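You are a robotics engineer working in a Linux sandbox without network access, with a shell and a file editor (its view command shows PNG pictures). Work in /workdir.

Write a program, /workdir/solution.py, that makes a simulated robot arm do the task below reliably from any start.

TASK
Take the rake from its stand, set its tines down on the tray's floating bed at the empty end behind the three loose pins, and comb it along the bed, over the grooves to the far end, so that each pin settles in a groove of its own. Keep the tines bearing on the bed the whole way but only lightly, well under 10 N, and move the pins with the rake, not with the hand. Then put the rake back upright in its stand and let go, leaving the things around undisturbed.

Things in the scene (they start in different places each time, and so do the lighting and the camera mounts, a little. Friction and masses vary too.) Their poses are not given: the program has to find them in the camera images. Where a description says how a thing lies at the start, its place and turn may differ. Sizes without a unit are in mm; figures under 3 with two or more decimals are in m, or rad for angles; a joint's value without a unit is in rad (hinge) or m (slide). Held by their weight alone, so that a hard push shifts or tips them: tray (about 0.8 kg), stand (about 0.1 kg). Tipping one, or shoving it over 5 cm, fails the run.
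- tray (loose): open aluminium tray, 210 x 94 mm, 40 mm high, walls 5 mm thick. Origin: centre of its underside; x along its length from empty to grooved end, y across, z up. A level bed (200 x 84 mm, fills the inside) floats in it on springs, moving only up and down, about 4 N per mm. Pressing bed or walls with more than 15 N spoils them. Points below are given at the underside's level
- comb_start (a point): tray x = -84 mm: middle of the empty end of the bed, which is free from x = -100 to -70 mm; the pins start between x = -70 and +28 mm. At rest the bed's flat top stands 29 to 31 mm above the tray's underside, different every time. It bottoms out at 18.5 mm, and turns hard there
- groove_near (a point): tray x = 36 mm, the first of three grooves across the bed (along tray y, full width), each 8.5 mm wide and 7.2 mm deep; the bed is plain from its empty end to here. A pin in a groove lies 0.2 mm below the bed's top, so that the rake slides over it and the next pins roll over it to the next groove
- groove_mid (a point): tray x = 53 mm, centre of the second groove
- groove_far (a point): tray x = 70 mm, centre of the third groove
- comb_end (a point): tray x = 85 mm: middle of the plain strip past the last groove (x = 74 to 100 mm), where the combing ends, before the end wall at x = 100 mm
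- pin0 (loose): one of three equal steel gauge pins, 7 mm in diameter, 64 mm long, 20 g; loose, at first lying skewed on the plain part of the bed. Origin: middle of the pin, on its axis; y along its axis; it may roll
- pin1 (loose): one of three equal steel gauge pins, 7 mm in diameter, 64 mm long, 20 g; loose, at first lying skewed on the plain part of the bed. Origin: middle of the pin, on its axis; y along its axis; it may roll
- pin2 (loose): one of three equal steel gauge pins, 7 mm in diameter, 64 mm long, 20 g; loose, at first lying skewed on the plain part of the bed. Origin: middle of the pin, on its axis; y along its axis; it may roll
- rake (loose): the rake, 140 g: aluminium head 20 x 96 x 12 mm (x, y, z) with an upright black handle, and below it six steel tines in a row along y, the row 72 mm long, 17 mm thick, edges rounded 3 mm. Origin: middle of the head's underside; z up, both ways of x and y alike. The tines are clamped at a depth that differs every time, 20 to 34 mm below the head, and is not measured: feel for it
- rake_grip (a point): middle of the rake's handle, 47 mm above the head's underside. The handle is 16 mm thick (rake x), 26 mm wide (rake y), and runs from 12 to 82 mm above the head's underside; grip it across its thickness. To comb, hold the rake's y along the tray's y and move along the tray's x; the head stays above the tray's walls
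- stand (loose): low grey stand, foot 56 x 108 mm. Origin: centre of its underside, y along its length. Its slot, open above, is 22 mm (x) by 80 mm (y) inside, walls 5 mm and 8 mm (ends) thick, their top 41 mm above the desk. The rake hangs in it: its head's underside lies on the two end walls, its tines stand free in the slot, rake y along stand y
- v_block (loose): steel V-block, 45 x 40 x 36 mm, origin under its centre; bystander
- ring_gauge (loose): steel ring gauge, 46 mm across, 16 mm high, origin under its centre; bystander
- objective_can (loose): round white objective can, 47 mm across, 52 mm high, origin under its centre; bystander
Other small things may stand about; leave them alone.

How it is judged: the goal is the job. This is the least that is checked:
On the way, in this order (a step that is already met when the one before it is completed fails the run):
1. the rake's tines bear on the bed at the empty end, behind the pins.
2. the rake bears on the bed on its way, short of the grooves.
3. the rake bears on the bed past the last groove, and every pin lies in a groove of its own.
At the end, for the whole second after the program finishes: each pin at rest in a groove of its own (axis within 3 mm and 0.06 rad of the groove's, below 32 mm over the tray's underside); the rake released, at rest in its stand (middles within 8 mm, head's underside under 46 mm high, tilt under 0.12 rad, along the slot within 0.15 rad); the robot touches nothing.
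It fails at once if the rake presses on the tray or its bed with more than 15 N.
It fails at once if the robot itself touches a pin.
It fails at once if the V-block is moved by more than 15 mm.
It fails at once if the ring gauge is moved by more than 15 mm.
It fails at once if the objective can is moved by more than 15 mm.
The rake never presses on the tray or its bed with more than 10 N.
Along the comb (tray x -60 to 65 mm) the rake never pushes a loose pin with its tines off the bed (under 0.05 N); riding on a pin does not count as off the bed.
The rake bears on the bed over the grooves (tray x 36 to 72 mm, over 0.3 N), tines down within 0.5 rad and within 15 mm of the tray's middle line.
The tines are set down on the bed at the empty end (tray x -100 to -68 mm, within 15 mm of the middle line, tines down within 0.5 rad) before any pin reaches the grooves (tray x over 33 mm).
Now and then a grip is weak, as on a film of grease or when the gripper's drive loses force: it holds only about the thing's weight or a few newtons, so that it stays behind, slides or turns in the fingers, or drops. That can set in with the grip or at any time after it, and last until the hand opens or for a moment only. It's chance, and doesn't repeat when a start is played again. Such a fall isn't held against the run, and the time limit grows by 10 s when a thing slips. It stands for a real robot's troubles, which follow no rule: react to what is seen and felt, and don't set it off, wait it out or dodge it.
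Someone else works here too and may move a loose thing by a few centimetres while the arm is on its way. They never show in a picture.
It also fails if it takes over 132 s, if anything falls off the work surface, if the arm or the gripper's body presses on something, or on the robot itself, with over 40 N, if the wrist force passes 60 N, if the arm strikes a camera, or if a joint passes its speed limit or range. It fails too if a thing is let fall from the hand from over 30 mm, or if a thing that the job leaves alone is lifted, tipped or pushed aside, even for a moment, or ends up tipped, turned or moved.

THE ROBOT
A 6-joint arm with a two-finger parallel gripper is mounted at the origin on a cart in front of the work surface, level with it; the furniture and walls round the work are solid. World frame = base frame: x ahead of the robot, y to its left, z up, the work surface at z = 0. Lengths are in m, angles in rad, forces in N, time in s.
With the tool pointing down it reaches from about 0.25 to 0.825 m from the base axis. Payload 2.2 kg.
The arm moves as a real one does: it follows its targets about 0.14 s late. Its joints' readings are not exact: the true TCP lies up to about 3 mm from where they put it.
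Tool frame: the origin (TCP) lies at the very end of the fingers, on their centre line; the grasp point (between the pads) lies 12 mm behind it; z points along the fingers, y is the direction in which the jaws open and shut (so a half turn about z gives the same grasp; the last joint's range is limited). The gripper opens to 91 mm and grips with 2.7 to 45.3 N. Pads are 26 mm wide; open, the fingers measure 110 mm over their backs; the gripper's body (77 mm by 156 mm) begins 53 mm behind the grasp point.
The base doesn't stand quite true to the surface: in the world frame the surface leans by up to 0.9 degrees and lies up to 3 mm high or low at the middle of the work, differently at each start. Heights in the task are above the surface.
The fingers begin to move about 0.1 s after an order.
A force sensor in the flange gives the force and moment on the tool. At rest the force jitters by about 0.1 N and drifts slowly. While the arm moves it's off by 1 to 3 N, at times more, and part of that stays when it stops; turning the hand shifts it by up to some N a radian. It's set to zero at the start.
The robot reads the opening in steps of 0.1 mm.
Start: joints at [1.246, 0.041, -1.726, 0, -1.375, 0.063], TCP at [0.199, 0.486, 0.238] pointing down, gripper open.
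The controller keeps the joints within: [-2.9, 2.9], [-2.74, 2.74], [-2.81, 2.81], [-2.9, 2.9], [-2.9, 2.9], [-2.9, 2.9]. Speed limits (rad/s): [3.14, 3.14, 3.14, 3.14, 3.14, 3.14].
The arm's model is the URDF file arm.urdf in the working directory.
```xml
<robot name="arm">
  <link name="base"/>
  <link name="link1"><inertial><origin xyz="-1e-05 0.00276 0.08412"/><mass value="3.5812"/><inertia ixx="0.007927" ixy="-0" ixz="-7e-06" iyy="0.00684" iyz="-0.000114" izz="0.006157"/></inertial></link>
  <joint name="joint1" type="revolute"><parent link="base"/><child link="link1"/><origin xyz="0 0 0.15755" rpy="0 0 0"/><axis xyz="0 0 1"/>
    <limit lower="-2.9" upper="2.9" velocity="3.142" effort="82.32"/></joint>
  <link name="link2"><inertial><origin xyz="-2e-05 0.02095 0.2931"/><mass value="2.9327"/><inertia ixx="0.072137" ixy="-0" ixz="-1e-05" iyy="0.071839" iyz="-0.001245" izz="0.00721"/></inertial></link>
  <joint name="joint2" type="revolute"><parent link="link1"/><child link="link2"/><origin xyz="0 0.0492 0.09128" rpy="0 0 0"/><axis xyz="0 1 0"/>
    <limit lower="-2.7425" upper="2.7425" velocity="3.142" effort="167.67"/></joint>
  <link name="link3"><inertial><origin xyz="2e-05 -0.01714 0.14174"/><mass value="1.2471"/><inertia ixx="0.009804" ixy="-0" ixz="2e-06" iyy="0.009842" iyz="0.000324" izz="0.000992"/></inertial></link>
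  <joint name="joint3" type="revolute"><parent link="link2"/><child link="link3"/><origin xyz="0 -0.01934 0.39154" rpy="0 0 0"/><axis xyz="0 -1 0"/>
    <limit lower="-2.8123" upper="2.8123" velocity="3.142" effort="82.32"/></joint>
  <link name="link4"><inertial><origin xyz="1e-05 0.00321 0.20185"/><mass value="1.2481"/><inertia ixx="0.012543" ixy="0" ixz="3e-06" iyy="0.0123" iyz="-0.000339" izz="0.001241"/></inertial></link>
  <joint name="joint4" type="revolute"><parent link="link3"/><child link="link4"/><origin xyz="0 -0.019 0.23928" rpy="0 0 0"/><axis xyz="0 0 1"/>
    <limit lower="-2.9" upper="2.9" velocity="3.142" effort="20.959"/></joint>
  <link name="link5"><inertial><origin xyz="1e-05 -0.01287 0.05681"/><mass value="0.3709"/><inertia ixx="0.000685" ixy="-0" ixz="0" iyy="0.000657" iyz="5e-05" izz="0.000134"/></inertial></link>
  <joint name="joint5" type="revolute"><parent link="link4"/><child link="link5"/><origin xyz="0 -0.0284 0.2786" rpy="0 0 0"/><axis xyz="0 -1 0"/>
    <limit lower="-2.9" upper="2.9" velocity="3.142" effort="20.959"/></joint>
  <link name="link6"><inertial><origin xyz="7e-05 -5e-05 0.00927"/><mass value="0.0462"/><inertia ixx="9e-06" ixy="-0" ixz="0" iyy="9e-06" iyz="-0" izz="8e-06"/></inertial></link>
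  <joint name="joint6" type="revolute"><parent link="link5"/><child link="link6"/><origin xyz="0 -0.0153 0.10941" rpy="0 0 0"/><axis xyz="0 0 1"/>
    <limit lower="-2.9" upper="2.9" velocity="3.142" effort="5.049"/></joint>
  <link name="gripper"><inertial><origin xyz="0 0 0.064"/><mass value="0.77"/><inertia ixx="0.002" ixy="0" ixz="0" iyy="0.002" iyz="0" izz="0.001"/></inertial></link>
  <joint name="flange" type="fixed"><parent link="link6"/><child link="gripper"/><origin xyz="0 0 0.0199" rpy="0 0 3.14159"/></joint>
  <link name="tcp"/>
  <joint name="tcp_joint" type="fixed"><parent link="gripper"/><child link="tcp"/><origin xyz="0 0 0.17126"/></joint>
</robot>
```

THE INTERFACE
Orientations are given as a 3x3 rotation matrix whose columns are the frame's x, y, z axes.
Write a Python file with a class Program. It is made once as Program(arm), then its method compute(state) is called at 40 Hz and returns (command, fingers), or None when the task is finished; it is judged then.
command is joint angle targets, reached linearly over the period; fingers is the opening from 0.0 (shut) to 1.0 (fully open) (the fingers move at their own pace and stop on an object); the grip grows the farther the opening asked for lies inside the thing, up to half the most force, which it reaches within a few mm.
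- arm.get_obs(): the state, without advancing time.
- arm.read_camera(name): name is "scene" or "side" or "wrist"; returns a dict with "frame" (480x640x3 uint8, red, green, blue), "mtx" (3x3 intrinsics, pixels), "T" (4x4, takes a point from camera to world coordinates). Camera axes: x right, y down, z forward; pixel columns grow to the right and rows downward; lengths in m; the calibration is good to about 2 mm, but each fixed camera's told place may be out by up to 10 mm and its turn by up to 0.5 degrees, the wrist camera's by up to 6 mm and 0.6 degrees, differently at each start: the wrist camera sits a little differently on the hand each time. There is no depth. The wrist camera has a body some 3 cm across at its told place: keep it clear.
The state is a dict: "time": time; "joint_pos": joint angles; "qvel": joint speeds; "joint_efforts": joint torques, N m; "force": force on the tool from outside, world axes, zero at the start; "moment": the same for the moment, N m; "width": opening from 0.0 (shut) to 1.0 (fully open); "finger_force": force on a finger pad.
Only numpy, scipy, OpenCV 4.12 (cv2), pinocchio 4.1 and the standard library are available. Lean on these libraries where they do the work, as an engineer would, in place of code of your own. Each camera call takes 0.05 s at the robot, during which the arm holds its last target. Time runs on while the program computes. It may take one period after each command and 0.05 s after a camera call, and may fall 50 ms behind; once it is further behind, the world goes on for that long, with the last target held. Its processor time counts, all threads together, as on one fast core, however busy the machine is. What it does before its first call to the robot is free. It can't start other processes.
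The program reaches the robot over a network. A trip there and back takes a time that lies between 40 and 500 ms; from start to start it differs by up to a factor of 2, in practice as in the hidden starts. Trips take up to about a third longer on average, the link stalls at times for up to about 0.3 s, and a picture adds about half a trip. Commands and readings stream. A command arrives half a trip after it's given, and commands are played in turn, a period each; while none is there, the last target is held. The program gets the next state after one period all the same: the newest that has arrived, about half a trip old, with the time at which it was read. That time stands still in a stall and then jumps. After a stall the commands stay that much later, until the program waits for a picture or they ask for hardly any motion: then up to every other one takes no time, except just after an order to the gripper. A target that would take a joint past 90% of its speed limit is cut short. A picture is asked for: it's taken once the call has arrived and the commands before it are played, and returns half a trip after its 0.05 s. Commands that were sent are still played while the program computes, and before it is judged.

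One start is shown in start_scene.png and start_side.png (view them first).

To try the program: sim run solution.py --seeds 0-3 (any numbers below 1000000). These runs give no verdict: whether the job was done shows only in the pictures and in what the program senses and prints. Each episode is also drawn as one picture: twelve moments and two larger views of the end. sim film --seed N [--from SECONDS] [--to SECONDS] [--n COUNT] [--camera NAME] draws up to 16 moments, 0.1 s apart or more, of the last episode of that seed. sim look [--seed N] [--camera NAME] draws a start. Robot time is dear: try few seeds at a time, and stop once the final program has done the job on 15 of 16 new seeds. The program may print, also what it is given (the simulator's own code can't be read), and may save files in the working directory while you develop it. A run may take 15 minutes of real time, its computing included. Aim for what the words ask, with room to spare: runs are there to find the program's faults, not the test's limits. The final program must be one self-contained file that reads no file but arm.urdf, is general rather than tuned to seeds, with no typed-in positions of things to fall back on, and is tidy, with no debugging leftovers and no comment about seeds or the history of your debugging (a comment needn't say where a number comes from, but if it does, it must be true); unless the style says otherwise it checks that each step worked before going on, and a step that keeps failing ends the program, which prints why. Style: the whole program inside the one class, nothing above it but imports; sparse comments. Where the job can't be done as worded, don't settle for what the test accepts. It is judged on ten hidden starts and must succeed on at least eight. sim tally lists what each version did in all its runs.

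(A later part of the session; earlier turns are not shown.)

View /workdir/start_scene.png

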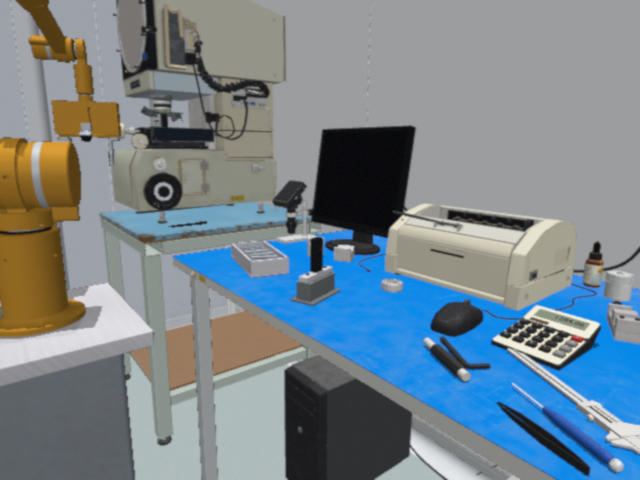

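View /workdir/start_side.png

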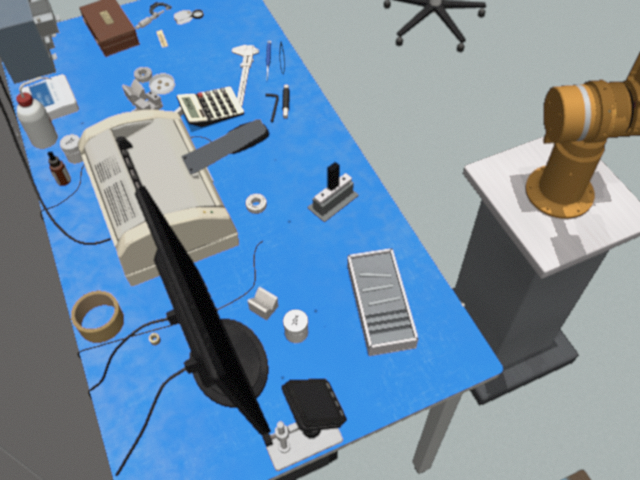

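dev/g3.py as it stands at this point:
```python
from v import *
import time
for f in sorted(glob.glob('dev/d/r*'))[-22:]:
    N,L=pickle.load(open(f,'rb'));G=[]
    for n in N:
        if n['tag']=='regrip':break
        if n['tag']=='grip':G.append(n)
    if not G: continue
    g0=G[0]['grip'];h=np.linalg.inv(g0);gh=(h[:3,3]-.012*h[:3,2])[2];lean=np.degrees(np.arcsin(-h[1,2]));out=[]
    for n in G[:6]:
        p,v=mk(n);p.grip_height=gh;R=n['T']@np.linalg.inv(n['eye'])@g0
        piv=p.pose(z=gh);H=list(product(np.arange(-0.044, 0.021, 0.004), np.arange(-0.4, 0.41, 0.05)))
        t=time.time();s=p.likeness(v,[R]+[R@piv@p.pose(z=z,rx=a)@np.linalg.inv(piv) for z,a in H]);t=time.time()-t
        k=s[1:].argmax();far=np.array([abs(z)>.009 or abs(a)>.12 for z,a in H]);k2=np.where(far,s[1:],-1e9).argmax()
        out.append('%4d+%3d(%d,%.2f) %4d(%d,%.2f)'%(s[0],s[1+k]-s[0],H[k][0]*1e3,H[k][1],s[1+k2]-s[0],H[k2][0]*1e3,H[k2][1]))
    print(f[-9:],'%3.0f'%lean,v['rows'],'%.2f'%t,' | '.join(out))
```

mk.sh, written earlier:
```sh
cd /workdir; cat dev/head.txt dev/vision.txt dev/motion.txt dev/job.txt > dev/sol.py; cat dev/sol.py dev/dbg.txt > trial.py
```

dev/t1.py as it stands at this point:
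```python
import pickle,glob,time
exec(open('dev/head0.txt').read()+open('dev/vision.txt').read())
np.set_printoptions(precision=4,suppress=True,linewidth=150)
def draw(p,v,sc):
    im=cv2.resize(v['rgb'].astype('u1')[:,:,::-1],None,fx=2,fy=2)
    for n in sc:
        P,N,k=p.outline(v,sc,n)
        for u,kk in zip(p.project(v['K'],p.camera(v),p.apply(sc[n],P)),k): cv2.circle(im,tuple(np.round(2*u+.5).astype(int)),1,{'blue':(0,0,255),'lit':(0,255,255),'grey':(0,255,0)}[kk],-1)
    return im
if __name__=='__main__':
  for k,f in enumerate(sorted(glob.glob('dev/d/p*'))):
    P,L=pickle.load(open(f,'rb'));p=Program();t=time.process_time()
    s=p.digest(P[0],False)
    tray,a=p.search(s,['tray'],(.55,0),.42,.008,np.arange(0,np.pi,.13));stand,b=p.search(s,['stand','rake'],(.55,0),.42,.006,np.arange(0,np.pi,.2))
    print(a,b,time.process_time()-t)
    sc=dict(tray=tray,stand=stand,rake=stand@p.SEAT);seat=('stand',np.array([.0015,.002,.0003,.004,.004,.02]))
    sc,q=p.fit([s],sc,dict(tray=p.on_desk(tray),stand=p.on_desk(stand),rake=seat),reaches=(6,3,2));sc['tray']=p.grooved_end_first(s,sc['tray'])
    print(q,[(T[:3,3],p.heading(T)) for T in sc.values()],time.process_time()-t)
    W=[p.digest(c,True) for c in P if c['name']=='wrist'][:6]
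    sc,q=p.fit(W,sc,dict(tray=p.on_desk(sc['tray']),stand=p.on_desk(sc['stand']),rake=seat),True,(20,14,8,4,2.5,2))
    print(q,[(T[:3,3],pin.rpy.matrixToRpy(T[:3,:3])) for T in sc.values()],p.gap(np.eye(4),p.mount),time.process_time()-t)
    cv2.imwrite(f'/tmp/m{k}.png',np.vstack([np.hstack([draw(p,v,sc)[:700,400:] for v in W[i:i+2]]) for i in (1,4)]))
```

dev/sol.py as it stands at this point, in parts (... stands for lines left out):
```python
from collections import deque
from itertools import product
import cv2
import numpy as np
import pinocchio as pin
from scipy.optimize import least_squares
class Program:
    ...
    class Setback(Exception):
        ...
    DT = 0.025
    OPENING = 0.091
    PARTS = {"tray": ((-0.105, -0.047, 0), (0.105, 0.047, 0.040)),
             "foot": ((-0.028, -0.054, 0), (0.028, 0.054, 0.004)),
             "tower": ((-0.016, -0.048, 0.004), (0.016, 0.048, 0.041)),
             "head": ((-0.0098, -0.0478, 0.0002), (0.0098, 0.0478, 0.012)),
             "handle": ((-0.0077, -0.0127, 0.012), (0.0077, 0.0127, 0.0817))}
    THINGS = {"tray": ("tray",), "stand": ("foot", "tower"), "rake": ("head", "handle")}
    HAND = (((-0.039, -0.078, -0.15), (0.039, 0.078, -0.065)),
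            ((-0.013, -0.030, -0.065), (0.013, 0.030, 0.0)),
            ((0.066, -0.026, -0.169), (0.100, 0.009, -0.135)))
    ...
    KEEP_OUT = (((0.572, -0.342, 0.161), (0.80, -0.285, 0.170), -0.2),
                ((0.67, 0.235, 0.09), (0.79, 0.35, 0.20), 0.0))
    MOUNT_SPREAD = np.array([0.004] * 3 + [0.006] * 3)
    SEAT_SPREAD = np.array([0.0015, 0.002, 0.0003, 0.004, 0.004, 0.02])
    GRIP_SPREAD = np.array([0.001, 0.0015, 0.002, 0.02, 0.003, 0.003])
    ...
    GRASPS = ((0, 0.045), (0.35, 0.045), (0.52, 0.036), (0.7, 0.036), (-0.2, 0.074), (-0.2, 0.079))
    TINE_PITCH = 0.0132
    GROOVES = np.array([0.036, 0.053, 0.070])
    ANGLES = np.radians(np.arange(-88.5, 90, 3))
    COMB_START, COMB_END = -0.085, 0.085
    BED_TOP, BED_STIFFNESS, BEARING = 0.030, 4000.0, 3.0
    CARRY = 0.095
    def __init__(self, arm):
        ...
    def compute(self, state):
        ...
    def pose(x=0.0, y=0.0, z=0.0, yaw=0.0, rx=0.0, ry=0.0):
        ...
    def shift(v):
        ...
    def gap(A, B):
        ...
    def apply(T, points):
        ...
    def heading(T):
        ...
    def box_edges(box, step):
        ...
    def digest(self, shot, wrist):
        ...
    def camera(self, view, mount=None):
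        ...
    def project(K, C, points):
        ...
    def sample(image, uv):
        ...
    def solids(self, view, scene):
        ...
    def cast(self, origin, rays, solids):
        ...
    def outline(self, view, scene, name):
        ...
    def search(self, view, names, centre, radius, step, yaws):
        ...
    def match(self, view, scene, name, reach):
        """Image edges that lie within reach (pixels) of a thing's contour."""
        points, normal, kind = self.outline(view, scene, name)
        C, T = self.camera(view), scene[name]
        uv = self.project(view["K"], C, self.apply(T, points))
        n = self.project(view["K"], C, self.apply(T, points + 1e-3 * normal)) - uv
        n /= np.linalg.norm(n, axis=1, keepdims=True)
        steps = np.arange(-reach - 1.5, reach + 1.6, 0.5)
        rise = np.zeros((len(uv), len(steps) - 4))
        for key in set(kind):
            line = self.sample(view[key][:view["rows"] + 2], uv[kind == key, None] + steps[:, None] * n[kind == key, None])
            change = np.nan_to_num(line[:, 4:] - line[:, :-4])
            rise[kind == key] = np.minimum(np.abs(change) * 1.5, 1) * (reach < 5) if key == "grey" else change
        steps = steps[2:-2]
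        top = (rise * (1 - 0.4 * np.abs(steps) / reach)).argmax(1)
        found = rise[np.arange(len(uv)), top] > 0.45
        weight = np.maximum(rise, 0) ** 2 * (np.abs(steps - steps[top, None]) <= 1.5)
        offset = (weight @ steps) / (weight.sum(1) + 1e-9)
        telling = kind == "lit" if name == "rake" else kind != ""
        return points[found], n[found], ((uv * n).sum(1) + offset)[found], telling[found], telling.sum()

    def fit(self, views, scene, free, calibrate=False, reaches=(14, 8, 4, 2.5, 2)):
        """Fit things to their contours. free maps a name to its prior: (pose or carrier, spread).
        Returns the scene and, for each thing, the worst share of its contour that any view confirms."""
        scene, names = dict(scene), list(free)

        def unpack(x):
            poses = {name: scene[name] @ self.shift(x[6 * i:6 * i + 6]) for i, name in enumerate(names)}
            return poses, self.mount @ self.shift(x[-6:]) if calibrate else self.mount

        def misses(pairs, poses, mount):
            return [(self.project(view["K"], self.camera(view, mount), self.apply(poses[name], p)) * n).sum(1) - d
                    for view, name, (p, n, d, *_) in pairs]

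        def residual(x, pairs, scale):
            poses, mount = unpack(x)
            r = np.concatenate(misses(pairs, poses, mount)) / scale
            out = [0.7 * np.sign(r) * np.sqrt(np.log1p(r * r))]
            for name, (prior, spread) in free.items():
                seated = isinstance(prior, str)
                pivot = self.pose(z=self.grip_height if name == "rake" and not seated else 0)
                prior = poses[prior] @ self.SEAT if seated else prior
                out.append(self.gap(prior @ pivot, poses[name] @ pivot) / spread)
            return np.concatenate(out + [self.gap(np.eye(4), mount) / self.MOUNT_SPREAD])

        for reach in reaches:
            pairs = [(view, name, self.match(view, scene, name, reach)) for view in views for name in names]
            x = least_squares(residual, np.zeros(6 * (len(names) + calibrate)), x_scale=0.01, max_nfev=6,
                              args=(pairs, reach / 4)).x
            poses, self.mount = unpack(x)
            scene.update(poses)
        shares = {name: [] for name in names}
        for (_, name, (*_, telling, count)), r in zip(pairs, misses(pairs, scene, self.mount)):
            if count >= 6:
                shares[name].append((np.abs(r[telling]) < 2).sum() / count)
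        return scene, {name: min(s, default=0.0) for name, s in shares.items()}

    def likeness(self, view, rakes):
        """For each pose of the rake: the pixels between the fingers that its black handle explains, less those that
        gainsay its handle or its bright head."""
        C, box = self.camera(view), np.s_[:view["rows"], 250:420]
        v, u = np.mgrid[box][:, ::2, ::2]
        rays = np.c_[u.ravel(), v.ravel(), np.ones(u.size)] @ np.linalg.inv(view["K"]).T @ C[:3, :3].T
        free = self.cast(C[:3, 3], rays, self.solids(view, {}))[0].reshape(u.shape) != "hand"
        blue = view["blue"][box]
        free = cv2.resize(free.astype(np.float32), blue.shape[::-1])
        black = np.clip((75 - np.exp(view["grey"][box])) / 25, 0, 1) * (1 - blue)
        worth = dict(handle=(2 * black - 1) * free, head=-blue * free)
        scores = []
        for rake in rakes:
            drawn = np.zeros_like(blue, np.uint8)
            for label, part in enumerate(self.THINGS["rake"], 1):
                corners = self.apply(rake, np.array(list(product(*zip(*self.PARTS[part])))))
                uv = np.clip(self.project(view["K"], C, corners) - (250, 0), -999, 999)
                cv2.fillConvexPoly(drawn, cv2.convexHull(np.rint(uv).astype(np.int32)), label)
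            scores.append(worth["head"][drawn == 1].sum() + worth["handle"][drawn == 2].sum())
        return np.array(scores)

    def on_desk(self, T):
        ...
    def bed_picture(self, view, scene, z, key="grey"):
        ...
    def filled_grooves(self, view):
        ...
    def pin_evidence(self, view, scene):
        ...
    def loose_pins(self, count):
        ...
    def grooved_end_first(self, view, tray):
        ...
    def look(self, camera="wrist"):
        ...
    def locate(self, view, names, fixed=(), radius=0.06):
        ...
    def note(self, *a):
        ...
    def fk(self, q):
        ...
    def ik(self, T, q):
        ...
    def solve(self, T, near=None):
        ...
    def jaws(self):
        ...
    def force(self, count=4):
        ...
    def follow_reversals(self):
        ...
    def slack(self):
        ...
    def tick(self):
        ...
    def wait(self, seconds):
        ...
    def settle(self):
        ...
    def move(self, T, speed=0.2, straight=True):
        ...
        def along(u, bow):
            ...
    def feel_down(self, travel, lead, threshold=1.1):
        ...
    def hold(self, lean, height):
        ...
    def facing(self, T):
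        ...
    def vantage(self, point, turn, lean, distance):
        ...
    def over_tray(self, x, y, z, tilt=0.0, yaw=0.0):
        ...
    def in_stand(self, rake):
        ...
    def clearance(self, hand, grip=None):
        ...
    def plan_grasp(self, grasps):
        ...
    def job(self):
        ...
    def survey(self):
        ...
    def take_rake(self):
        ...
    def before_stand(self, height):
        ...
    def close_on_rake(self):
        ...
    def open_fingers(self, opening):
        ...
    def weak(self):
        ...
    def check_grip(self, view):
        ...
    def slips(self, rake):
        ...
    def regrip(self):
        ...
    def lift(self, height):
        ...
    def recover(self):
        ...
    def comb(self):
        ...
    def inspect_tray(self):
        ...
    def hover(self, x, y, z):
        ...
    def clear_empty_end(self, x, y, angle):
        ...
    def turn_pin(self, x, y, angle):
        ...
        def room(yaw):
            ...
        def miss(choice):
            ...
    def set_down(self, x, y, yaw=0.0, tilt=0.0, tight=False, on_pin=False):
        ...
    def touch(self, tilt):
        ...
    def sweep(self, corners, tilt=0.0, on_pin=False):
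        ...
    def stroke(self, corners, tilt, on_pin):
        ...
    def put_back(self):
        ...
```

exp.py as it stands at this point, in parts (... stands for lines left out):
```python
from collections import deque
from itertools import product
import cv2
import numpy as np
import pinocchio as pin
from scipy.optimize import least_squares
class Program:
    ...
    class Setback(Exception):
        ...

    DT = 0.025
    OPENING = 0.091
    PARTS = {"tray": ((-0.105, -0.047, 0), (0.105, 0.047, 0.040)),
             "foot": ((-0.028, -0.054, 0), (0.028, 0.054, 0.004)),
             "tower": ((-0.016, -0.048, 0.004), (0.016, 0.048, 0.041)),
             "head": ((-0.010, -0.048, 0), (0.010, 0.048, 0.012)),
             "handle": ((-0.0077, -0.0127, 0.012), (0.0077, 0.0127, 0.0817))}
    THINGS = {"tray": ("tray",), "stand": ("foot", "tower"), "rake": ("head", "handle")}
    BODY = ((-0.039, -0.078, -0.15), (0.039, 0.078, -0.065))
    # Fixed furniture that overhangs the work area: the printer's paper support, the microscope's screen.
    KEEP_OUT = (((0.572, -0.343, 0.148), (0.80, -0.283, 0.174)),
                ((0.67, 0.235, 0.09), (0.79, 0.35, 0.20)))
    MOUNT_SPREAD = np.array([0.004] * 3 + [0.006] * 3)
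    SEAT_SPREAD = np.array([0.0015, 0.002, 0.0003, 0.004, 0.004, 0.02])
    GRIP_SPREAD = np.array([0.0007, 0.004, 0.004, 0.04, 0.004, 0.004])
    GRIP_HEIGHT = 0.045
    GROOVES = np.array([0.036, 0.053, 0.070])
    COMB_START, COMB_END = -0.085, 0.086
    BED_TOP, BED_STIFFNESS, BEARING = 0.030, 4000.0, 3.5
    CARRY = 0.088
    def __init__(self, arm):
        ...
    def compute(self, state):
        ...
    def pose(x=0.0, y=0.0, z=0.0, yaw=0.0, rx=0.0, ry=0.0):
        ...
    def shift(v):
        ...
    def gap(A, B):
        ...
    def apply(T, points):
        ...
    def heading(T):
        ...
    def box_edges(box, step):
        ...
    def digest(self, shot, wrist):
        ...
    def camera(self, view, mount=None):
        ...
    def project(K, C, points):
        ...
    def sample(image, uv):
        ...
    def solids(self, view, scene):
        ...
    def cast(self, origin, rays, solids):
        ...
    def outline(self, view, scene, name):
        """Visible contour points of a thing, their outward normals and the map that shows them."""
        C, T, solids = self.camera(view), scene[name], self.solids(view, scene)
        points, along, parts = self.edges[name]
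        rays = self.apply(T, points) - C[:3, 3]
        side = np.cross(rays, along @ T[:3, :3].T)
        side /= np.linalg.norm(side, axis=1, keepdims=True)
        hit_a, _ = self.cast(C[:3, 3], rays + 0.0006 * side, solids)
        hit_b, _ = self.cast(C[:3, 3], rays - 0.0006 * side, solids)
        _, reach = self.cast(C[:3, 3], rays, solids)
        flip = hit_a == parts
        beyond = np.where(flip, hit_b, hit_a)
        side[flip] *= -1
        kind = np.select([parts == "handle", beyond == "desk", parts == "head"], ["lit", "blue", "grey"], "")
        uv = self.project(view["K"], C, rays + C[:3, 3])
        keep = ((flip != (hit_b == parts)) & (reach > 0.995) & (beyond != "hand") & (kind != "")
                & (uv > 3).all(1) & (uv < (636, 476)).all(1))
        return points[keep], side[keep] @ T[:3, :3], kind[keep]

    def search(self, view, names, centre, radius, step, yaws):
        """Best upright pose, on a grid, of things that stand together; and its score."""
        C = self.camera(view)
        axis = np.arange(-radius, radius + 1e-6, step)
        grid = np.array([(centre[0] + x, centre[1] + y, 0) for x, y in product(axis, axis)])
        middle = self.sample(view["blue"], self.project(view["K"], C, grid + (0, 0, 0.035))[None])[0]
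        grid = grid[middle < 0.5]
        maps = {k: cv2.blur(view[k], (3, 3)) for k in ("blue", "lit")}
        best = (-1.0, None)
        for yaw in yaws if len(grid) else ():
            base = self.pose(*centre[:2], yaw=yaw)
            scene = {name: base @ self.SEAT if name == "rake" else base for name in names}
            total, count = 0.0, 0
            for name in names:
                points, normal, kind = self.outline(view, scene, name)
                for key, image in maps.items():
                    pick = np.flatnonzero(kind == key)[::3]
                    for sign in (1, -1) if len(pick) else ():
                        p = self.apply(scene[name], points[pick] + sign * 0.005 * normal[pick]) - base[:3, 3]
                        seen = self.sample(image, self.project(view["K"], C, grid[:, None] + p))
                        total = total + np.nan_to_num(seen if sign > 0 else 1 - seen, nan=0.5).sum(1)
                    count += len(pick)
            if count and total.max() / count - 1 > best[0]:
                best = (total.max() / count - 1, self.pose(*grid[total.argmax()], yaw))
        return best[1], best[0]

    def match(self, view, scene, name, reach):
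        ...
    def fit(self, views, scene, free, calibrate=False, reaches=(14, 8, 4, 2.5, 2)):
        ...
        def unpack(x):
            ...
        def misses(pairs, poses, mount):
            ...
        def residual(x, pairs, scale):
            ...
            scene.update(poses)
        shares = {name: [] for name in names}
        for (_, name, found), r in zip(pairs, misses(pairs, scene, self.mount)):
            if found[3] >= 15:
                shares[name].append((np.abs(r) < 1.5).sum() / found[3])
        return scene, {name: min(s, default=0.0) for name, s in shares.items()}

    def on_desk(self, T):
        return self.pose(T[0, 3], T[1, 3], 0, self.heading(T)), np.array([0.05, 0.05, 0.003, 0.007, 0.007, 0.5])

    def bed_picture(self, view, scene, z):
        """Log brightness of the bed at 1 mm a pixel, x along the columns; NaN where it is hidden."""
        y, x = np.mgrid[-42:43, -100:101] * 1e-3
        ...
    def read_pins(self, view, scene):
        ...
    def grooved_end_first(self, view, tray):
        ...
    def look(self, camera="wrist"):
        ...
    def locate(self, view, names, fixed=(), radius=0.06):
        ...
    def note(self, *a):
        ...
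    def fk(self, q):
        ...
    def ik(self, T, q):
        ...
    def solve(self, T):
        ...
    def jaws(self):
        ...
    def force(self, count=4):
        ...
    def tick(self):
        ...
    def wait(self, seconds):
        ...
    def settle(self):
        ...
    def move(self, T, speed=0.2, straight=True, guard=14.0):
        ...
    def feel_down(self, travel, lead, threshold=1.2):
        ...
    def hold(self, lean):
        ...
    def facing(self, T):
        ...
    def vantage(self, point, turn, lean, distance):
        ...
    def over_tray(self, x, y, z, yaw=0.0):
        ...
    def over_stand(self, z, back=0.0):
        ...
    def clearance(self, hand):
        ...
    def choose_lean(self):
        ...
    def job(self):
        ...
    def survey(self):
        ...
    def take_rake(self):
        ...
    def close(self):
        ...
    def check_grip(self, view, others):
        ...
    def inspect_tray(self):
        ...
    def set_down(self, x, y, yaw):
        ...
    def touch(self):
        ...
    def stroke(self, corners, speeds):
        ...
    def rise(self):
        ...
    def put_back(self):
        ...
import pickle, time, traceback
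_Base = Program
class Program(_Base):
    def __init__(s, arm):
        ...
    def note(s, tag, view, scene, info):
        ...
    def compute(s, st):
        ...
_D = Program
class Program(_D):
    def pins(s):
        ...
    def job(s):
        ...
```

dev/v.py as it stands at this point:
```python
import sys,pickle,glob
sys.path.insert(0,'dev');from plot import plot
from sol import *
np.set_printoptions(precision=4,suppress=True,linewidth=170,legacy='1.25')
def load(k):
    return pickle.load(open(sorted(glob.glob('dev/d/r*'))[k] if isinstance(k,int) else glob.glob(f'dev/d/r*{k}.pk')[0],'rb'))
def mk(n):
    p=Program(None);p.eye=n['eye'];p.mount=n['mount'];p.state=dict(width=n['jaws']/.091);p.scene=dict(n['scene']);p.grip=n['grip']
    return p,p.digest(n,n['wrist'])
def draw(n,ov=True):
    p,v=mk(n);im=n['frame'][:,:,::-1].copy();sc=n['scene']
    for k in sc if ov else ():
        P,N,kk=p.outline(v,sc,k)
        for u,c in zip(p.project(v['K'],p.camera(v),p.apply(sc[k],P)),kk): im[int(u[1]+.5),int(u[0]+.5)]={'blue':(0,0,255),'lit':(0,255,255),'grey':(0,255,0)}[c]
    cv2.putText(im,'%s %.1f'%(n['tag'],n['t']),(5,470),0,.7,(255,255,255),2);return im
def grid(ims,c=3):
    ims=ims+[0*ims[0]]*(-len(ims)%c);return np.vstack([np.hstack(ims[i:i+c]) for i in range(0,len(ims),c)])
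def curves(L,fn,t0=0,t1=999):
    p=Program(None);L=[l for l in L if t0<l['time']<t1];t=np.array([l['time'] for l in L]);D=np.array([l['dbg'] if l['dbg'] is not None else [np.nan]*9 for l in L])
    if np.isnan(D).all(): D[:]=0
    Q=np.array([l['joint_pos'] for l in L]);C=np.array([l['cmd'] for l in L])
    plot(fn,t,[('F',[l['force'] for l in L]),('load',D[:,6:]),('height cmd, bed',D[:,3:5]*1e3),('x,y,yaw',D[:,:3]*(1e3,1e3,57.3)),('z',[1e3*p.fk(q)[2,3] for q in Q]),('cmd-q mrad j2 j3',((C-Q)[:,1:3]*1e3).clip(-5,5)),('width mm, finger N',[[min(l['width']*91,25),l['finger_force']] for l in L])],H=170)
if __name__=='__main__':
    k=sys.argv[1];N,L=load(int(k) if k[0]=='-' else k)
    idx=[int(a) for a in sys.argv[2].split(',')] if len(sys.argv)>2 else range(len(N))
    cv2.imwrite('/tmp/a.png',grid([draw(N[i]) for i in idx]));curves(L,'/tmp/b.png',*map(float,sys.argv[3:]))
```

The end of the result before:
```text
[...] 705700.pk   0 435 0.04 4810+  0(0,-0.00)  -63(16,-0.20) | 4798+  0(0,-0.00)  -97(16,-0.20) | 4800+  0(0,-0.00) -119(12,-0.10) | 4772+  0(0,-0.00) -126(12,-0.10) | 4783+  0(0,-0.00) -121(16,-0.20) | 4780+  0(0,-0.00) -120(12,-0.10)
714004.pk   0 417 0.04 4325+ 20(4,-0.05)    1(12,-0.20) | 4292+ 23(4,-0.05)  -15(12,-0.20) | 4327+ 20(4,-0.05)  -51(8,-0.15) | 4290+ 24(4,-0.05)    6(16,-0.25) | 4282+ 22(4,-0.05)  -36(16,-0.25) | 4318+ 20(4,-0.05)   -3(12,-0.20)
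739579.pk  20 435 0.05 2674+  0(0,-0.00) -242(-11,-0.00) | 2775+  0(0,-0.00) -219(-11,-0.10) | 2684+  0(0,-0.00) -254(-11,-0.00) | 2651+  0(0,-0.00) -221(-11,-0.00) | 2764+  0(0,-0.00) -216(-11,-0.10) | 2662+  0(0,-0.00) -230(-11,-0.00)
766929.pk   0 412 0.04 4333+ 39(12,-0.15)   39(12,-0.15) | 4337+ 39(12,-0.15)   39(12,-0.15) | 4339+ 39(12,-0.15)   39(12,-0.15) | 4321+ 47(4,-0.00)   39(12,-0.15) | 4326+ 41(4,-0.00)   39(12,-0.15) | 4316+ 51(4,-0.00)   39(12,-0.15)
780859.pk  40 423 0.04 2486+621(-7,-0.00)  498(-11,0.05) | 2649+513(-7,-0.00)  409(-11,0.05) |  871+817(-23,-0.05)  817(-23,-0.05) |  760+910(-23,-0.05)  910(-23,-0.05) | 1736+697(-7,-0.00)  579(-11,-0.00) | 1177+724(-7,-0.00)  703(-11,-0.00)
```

```bash
cd /workdir && python - <<'E'
v=open('dev/vision.txt').read()
a=v.index('    def likeness');b=v.index('    def on_desk')
v=v[:a]+'''    def support(self, view, scene, rake, reach):
        """How many of the rake's contour points have an edge within reach, and how many are in sight."""
        points, *_, count = self.match(view, dict(scene, rake=rake), "rake", reach)
        return np.array([len(points), count])

    def fit_rake(self, view, scene, guesses, spread):
        """Best fit of the rake, started from the likeliest of many guesses; and its support."""
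        def merit(T, reach):
            return self.support(view, scene, T, reach) @ (1, -0.3)

        fits = [self.fit([view], dict(scene, rake=T), dict(rake=(T, spread)), reaches=(6, 4, 2.5))[0]["rake"]
                for T in sorted(guesses, key=lambda T: merit(T, 3.5))[-4:]]
        rake = max(fits, key=lambda T: merit(T, 1))
        return rake, self.support(view, scene, rake, 1)

'''+v[b:]
v=v.replace('''["lit", "blue", "grey"], "")''','''["dark", "blue", "grey"], "")''').replace('''[parts == "handle", beyond == "desk", parts == "head"]''','''[np.isin(parts, self.BLACK), beyond == "desk", parts == "head"]''')
v=v.replace('''        maps = {k: cv2.blur(view[k], (3, 3)) for k in ("blue", "lit")}''','''        maps = dict(blue=cv2.blur(view["blue"], (3, 3)), dark=cv2.blur(view["lit"], (3, 3)))''')
v=v.replace('''            line = self.sample(view[key][:view["rows"] + 2], uv[kind == key, None] + steps[:, None] * n[kind == key, None])
            change = np.nan_to_num(line[:, 4:] - line[:, :-4])
            rise[kind == key] = np.minimum(np.abs(change) * 1.5, 1) * (reach < 5) if key == "grey" else change
''','''            image = view["blue" if key == "blue" else "grey"][:view["rows"] + 2]
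            line = self.sample(image, uv[kind == key, None] + steps[:, None] * n[kind == key, None])
            change = np.nan_to_num(line[:, 4:] - line[:, :-4])
            if key == "grey":
                change = np.abs(change) * 1.5 * (reach < 5)
            rise[kind == key] = np.minimum(change, 1)
''')
v=v.replace('''        telling = kind == "lit" if name == "rake" else kind != ""
        return points[found], n[found], ((uv * n).sum(1) + offset)[found], telling[found], telling.sum()''','''        return points[found], n[found], ((uv * n).sum(1) + offset)[found], len(points)''')
v=v.replace('''(*_, telling, count)), r''','''(*_, count)), r''').replace('np.abs(r[telling])','np.abs(r)')
open('dev/vision.txt','w').write(v)
h=open('dev/head.txt').read()
h=h.replace('''(0.0077, 0.0127, 0.0817))}''','''(0.0077, 0.0127, 0.0817)),
             "screw": ((-0.0039, 0.0281, 0.012), (0.0039, 0.0359, 0.0122)),
             "other screw": ((-0.0039, -0.0359, 0.012), (0.0039, -0.0281, 0.0122))}
    BLACK = ("handle", "screw", "other screw")''').replace('"rake": ("head", "handle")}','"rake": ("head", *BLACK)}')
open('dev/head.txt','w').write(h)
E
sed -i "s/'lit':(0,255,255)/'dark':(0,255,255)/" dev/v.py
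sh dev/mk.sh; cat > dev/g3.py <<'E'
from v import *
import time
ims=[]
for f in sorted(glob.glob('dev/d/r*'))[-22:]:
    N,L=pickle.load(open(f,'rb'));G=[]
    for n in N:
        if n['tag']=='regrip':break
        if n['tag']=='grip':G.append(n)
    if not G: continue
    g0=G[0]['grip'];h=np.linalg.inv(g0);gh=(h[:3,3]-.012*h[:3,2])[2];lean=np.degrees(np.arcsin(-h[1,2]));out=[]
    for n in G[:6:2]:
        p,v=mk(n);p.grip_height=gh;R=n['T']@np.linalg.inv(n['eye'])@g0;piv=p.pose(z=gh)
        T,s=p.fit_rake(v,p.scene,[R],p.GRIP_SPREAD);c=p.gap(R@piv,T@piv)
        t=time.time()
        far=[X for X in p.slips(R) if abs(p.gap(R@piv,X@piv)[2])>.009 or abs(p.gap(R,X)[3])>.15]
        T2,s2=p.fit_rake(v,p.scene,far,p.GRIP_SPREAD);c2=p.gap(R@piv,T2@piv);t=time.time()-t
        out.append('%3d/%3d (%4.1f %4.1f %5.2f) %3d/%3d (%3.0f %5.2f)'%(*s,c[1]*1e3,c[2]*1e3,c[3],*s2,c2[2]*1e3,c2[3]))
    n=dict(n,scene=dict(n['scene'],rake=T));ims.append(cv2.resize(draw(n)[150:450,270:400],None,fx=2,fy=2,interpolation=0))
    print(f[-9:],'%3.0f'%lean,'%.2f'%t,' | '.join(out))
cv2.imwrite('/tmp/a.png',grid(ims[-14:],7))
E
python dev/g3.py
```

View /tmp/a.png

```text
951825.pk   0 0.40  85/ 92 (-1.5  0.3  0.00)  81/100 ( -6  0.00) |  87/ 92 (-1.7  0.9  0.00)  91/100 ( -5  0.00) |  81/ 94 (-1.9  1.7 -0.02)  80/ 93 (  5 -0.22)
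275178.pk   0 0.42  91/ 95 (-0.3  1.1  0.01)  78/ 96 ( -6  0.07) |  83/ 94 (-0.2  1.0  0.01)  76/ 87 ( 14 -0.17) |  88/ 93 ( 0.4  0.4  0.02)  80/105 ( -8  0.15)
412802.pk   0 0.42  77/ 78 ( 1.0 -0.6  0.02)  75/ 82 ( -3  0.11) |  74/ 80 ( 0.5 -0.4  0.01)  68/ 83 ( -5  0.11) |  78/ 78 ( 1.0 -0.8  0.02)  75/ 83 ( -4  0.11)
694097.pk   0 0.42  78/ 78 ( 0.9 -0.5  0.02)  74/ 81 ( -4  0.06) |  75/ 80 ( 0.5 -0.4  0.00)  70/ 81 ( -5  0.06) |  78/ 80 ( 0.2  0.1  0.01)  74/ 81 ( -5  0.07)
866086.pk   0 0.40  86/ 94 (-0.2  0.9  0.02)  79/ 99 ( -6  0.14) |  80/ 94 (-0.1  0.7  0.01)  73/ 87 ( 15 -0.18) |  87/ 94 (-0.4  1.3  0.02)  77/ 95 ( -5  0.07)
979975.pk   0 0.41  74/ 74 ( 1.4 -0.8  0.02)  73/ 80 ( -3  0.12) |  75/ 77 ( 0.2  0.6  0.02)  70/ 81 ( -5  0.12) |  68/ 77 ( 1.2 -1.1 -0.00)  73/ 81 ( -5  0.12)
076196.pk   0 0.40  71/ 71 ( 0.6 -0.2  0.02)  73/ 80 ( -3  0.07) |  65/ 71 (-0.1  2.3  0.00)  61/ 69 (  9 -0.15) |  71/ 71 ( 1.0 -1.2  0.02)  72/ 80 ( -5  0.07)
206602.pk  40 0.44  51/ 53 ( 0.5 -2.4 -0.01)  49/ 52 ( -5 -0.01) |  51/ 53 ( 0.6 -1.8 -0.01)  50/ 53 ( -4 -0.01) |  49/ 55 ( 0.1 -2.4 -0.03)  45/ 52 ( -6 -0.01)
262666.pk  65 0.41  36/ 39 (-0.7 -0.1 -0.03)  31/ 36 ( -3  0.40) |  38/ 39 (-0.5  0.3 -0.03)  32/ 38 (  4 -0.14) |  37/ 39 (-0.7 -0.0 -0.03)  32/ 34 ( -3  0.32)
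273241.pk   0 0.43  69/ 69 ( 1.1 -0.5  0.02)  72/ 79 ( -3  0.11) |  67/ 69 ( 0.6  0.6  0.02)  72/ 81 ( -4  0.11) |  69/ 69 ( 1.0 -0.3  0.02)  72/ 80 ( -4  0.11)
558126.pk -11 0.43 109/112 ( 0.1  0.8 -0.00) 111/116 ( -6  0.08) | 109/112 ( 0.1  0.8 -0.00) 128/135 (-11  0.09) | 104/111 (-0.0  0.7  0.01) 110/116 ( -6  0.08)
566439.pk  40 0.42  36/ 41 ( 2.5 -1.0  0.03)  27/ 44 (-10  0.07) |  15/ 50 (-0.7 -0.6 -0.00)  32/ 39 ( -7  0.03) |  22/ 49 ( 0.6 -1.1 -0.00)  35/ 43 (-21  0.11)
571896.pk  40 0.39  49/ 53 ( 1.0  0.6 -0.00)  39/ 52 ( -9  0.06) |  51/ 52 ( 1.0  0.8 -0.00)  38/ 51 ( -9  0.06) |  52/ 57 ( 0.5 -0.6 -0.00)  46/ 52 (-13  0.08)
644081.pk   0 0.42  75/ 95 (-0.3  0.3 -0.01)  71/101 ( -9  0.15) |  86/ 95 ( 0.5 -0.2  0.00)  85/ 98 ( -5  0.06) |  83/ 95 ( 0.8 -0.5  0.00)  84/ 97 ( -5  0.06)
649214.pk   0 0.42  76/ 77 ( 1.0  0.0  0.02)  75/ 80 ( -2  0.12) |  67/ 78 ( 0.7  0.1  0.01)  67/ 82 ( -5  0.12) |  73/ 77 ( 1.9 -1.3  0.01)  75/ 82 ( -4  0.12)
677225.pk   0 0.43  70/ 70 ( 1.2 -0.3  0.02)  71/ 79 ( -2  0.11) |  69/ 73 ( 1.2 -0.2 -0.01)  74/ 81 ( -3  0.11) |  65/ 70 ( 1.3 -0.8  0.03)  72/ 80 ( -3  0.11)
705700.pk   0 0.42  71/ 77 ( 0.0  1.4  0.01)  75/ 81 ( -3  0.11) |  64/ 77 ( 0.1  1.1  0.01)  63/ 82 ( -6  0.13) |  72/ 75 ( 1.3 -0.2  0.02)  74/ 80 ( -3  0.12)
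714004.pk   0 0.40  90/ 96 (-0.6 -1.0  0.01)  87/ 99 ( -5  0.05) |  86/ 95 (-0.5 -1.1  0.01)  82/ 94 (  3 -0.14) |  87/ 95 (-0.2 -1.9  0.01)  92/ 98 ( -6  0.05)
739579.pk  20 0.45  62/ 63 ( 0.2 -0.3  0.01)  58/ 63 ( -7 -0.02) |  59/ 61 ( 0.2 -0.2  0.01)  57/ 62 ( -7 -0.02) |  61/ 63 ( 0.4 -0.9  0.01)  51/ 67 (-12 -0.01)
766929.pk   0 0.44  91/ 96 ( 1.1 -2.3  0.01)  92/ 99 ( -5  0.06) |  88/ 91 (-0.3  0.5 -0.01)  86/ 89 (  4 -0.06) |  89/ 96 ( 0.9 -3.4  0.02)  89/ 99 ( -7  0.06)
780859.pk  40 0.43  55/ 58 ( 1.6 -0.3 -0.01)  54/ 64 ( -4 -0.01) |  54/ 58 ( 1.6 -0.2 -0.01)  51/ 65 ( -4 -0.01) |  45/ 59 ( 1.6 -0.4 -0.01)  37/ 59 ( -8  0.01)
```

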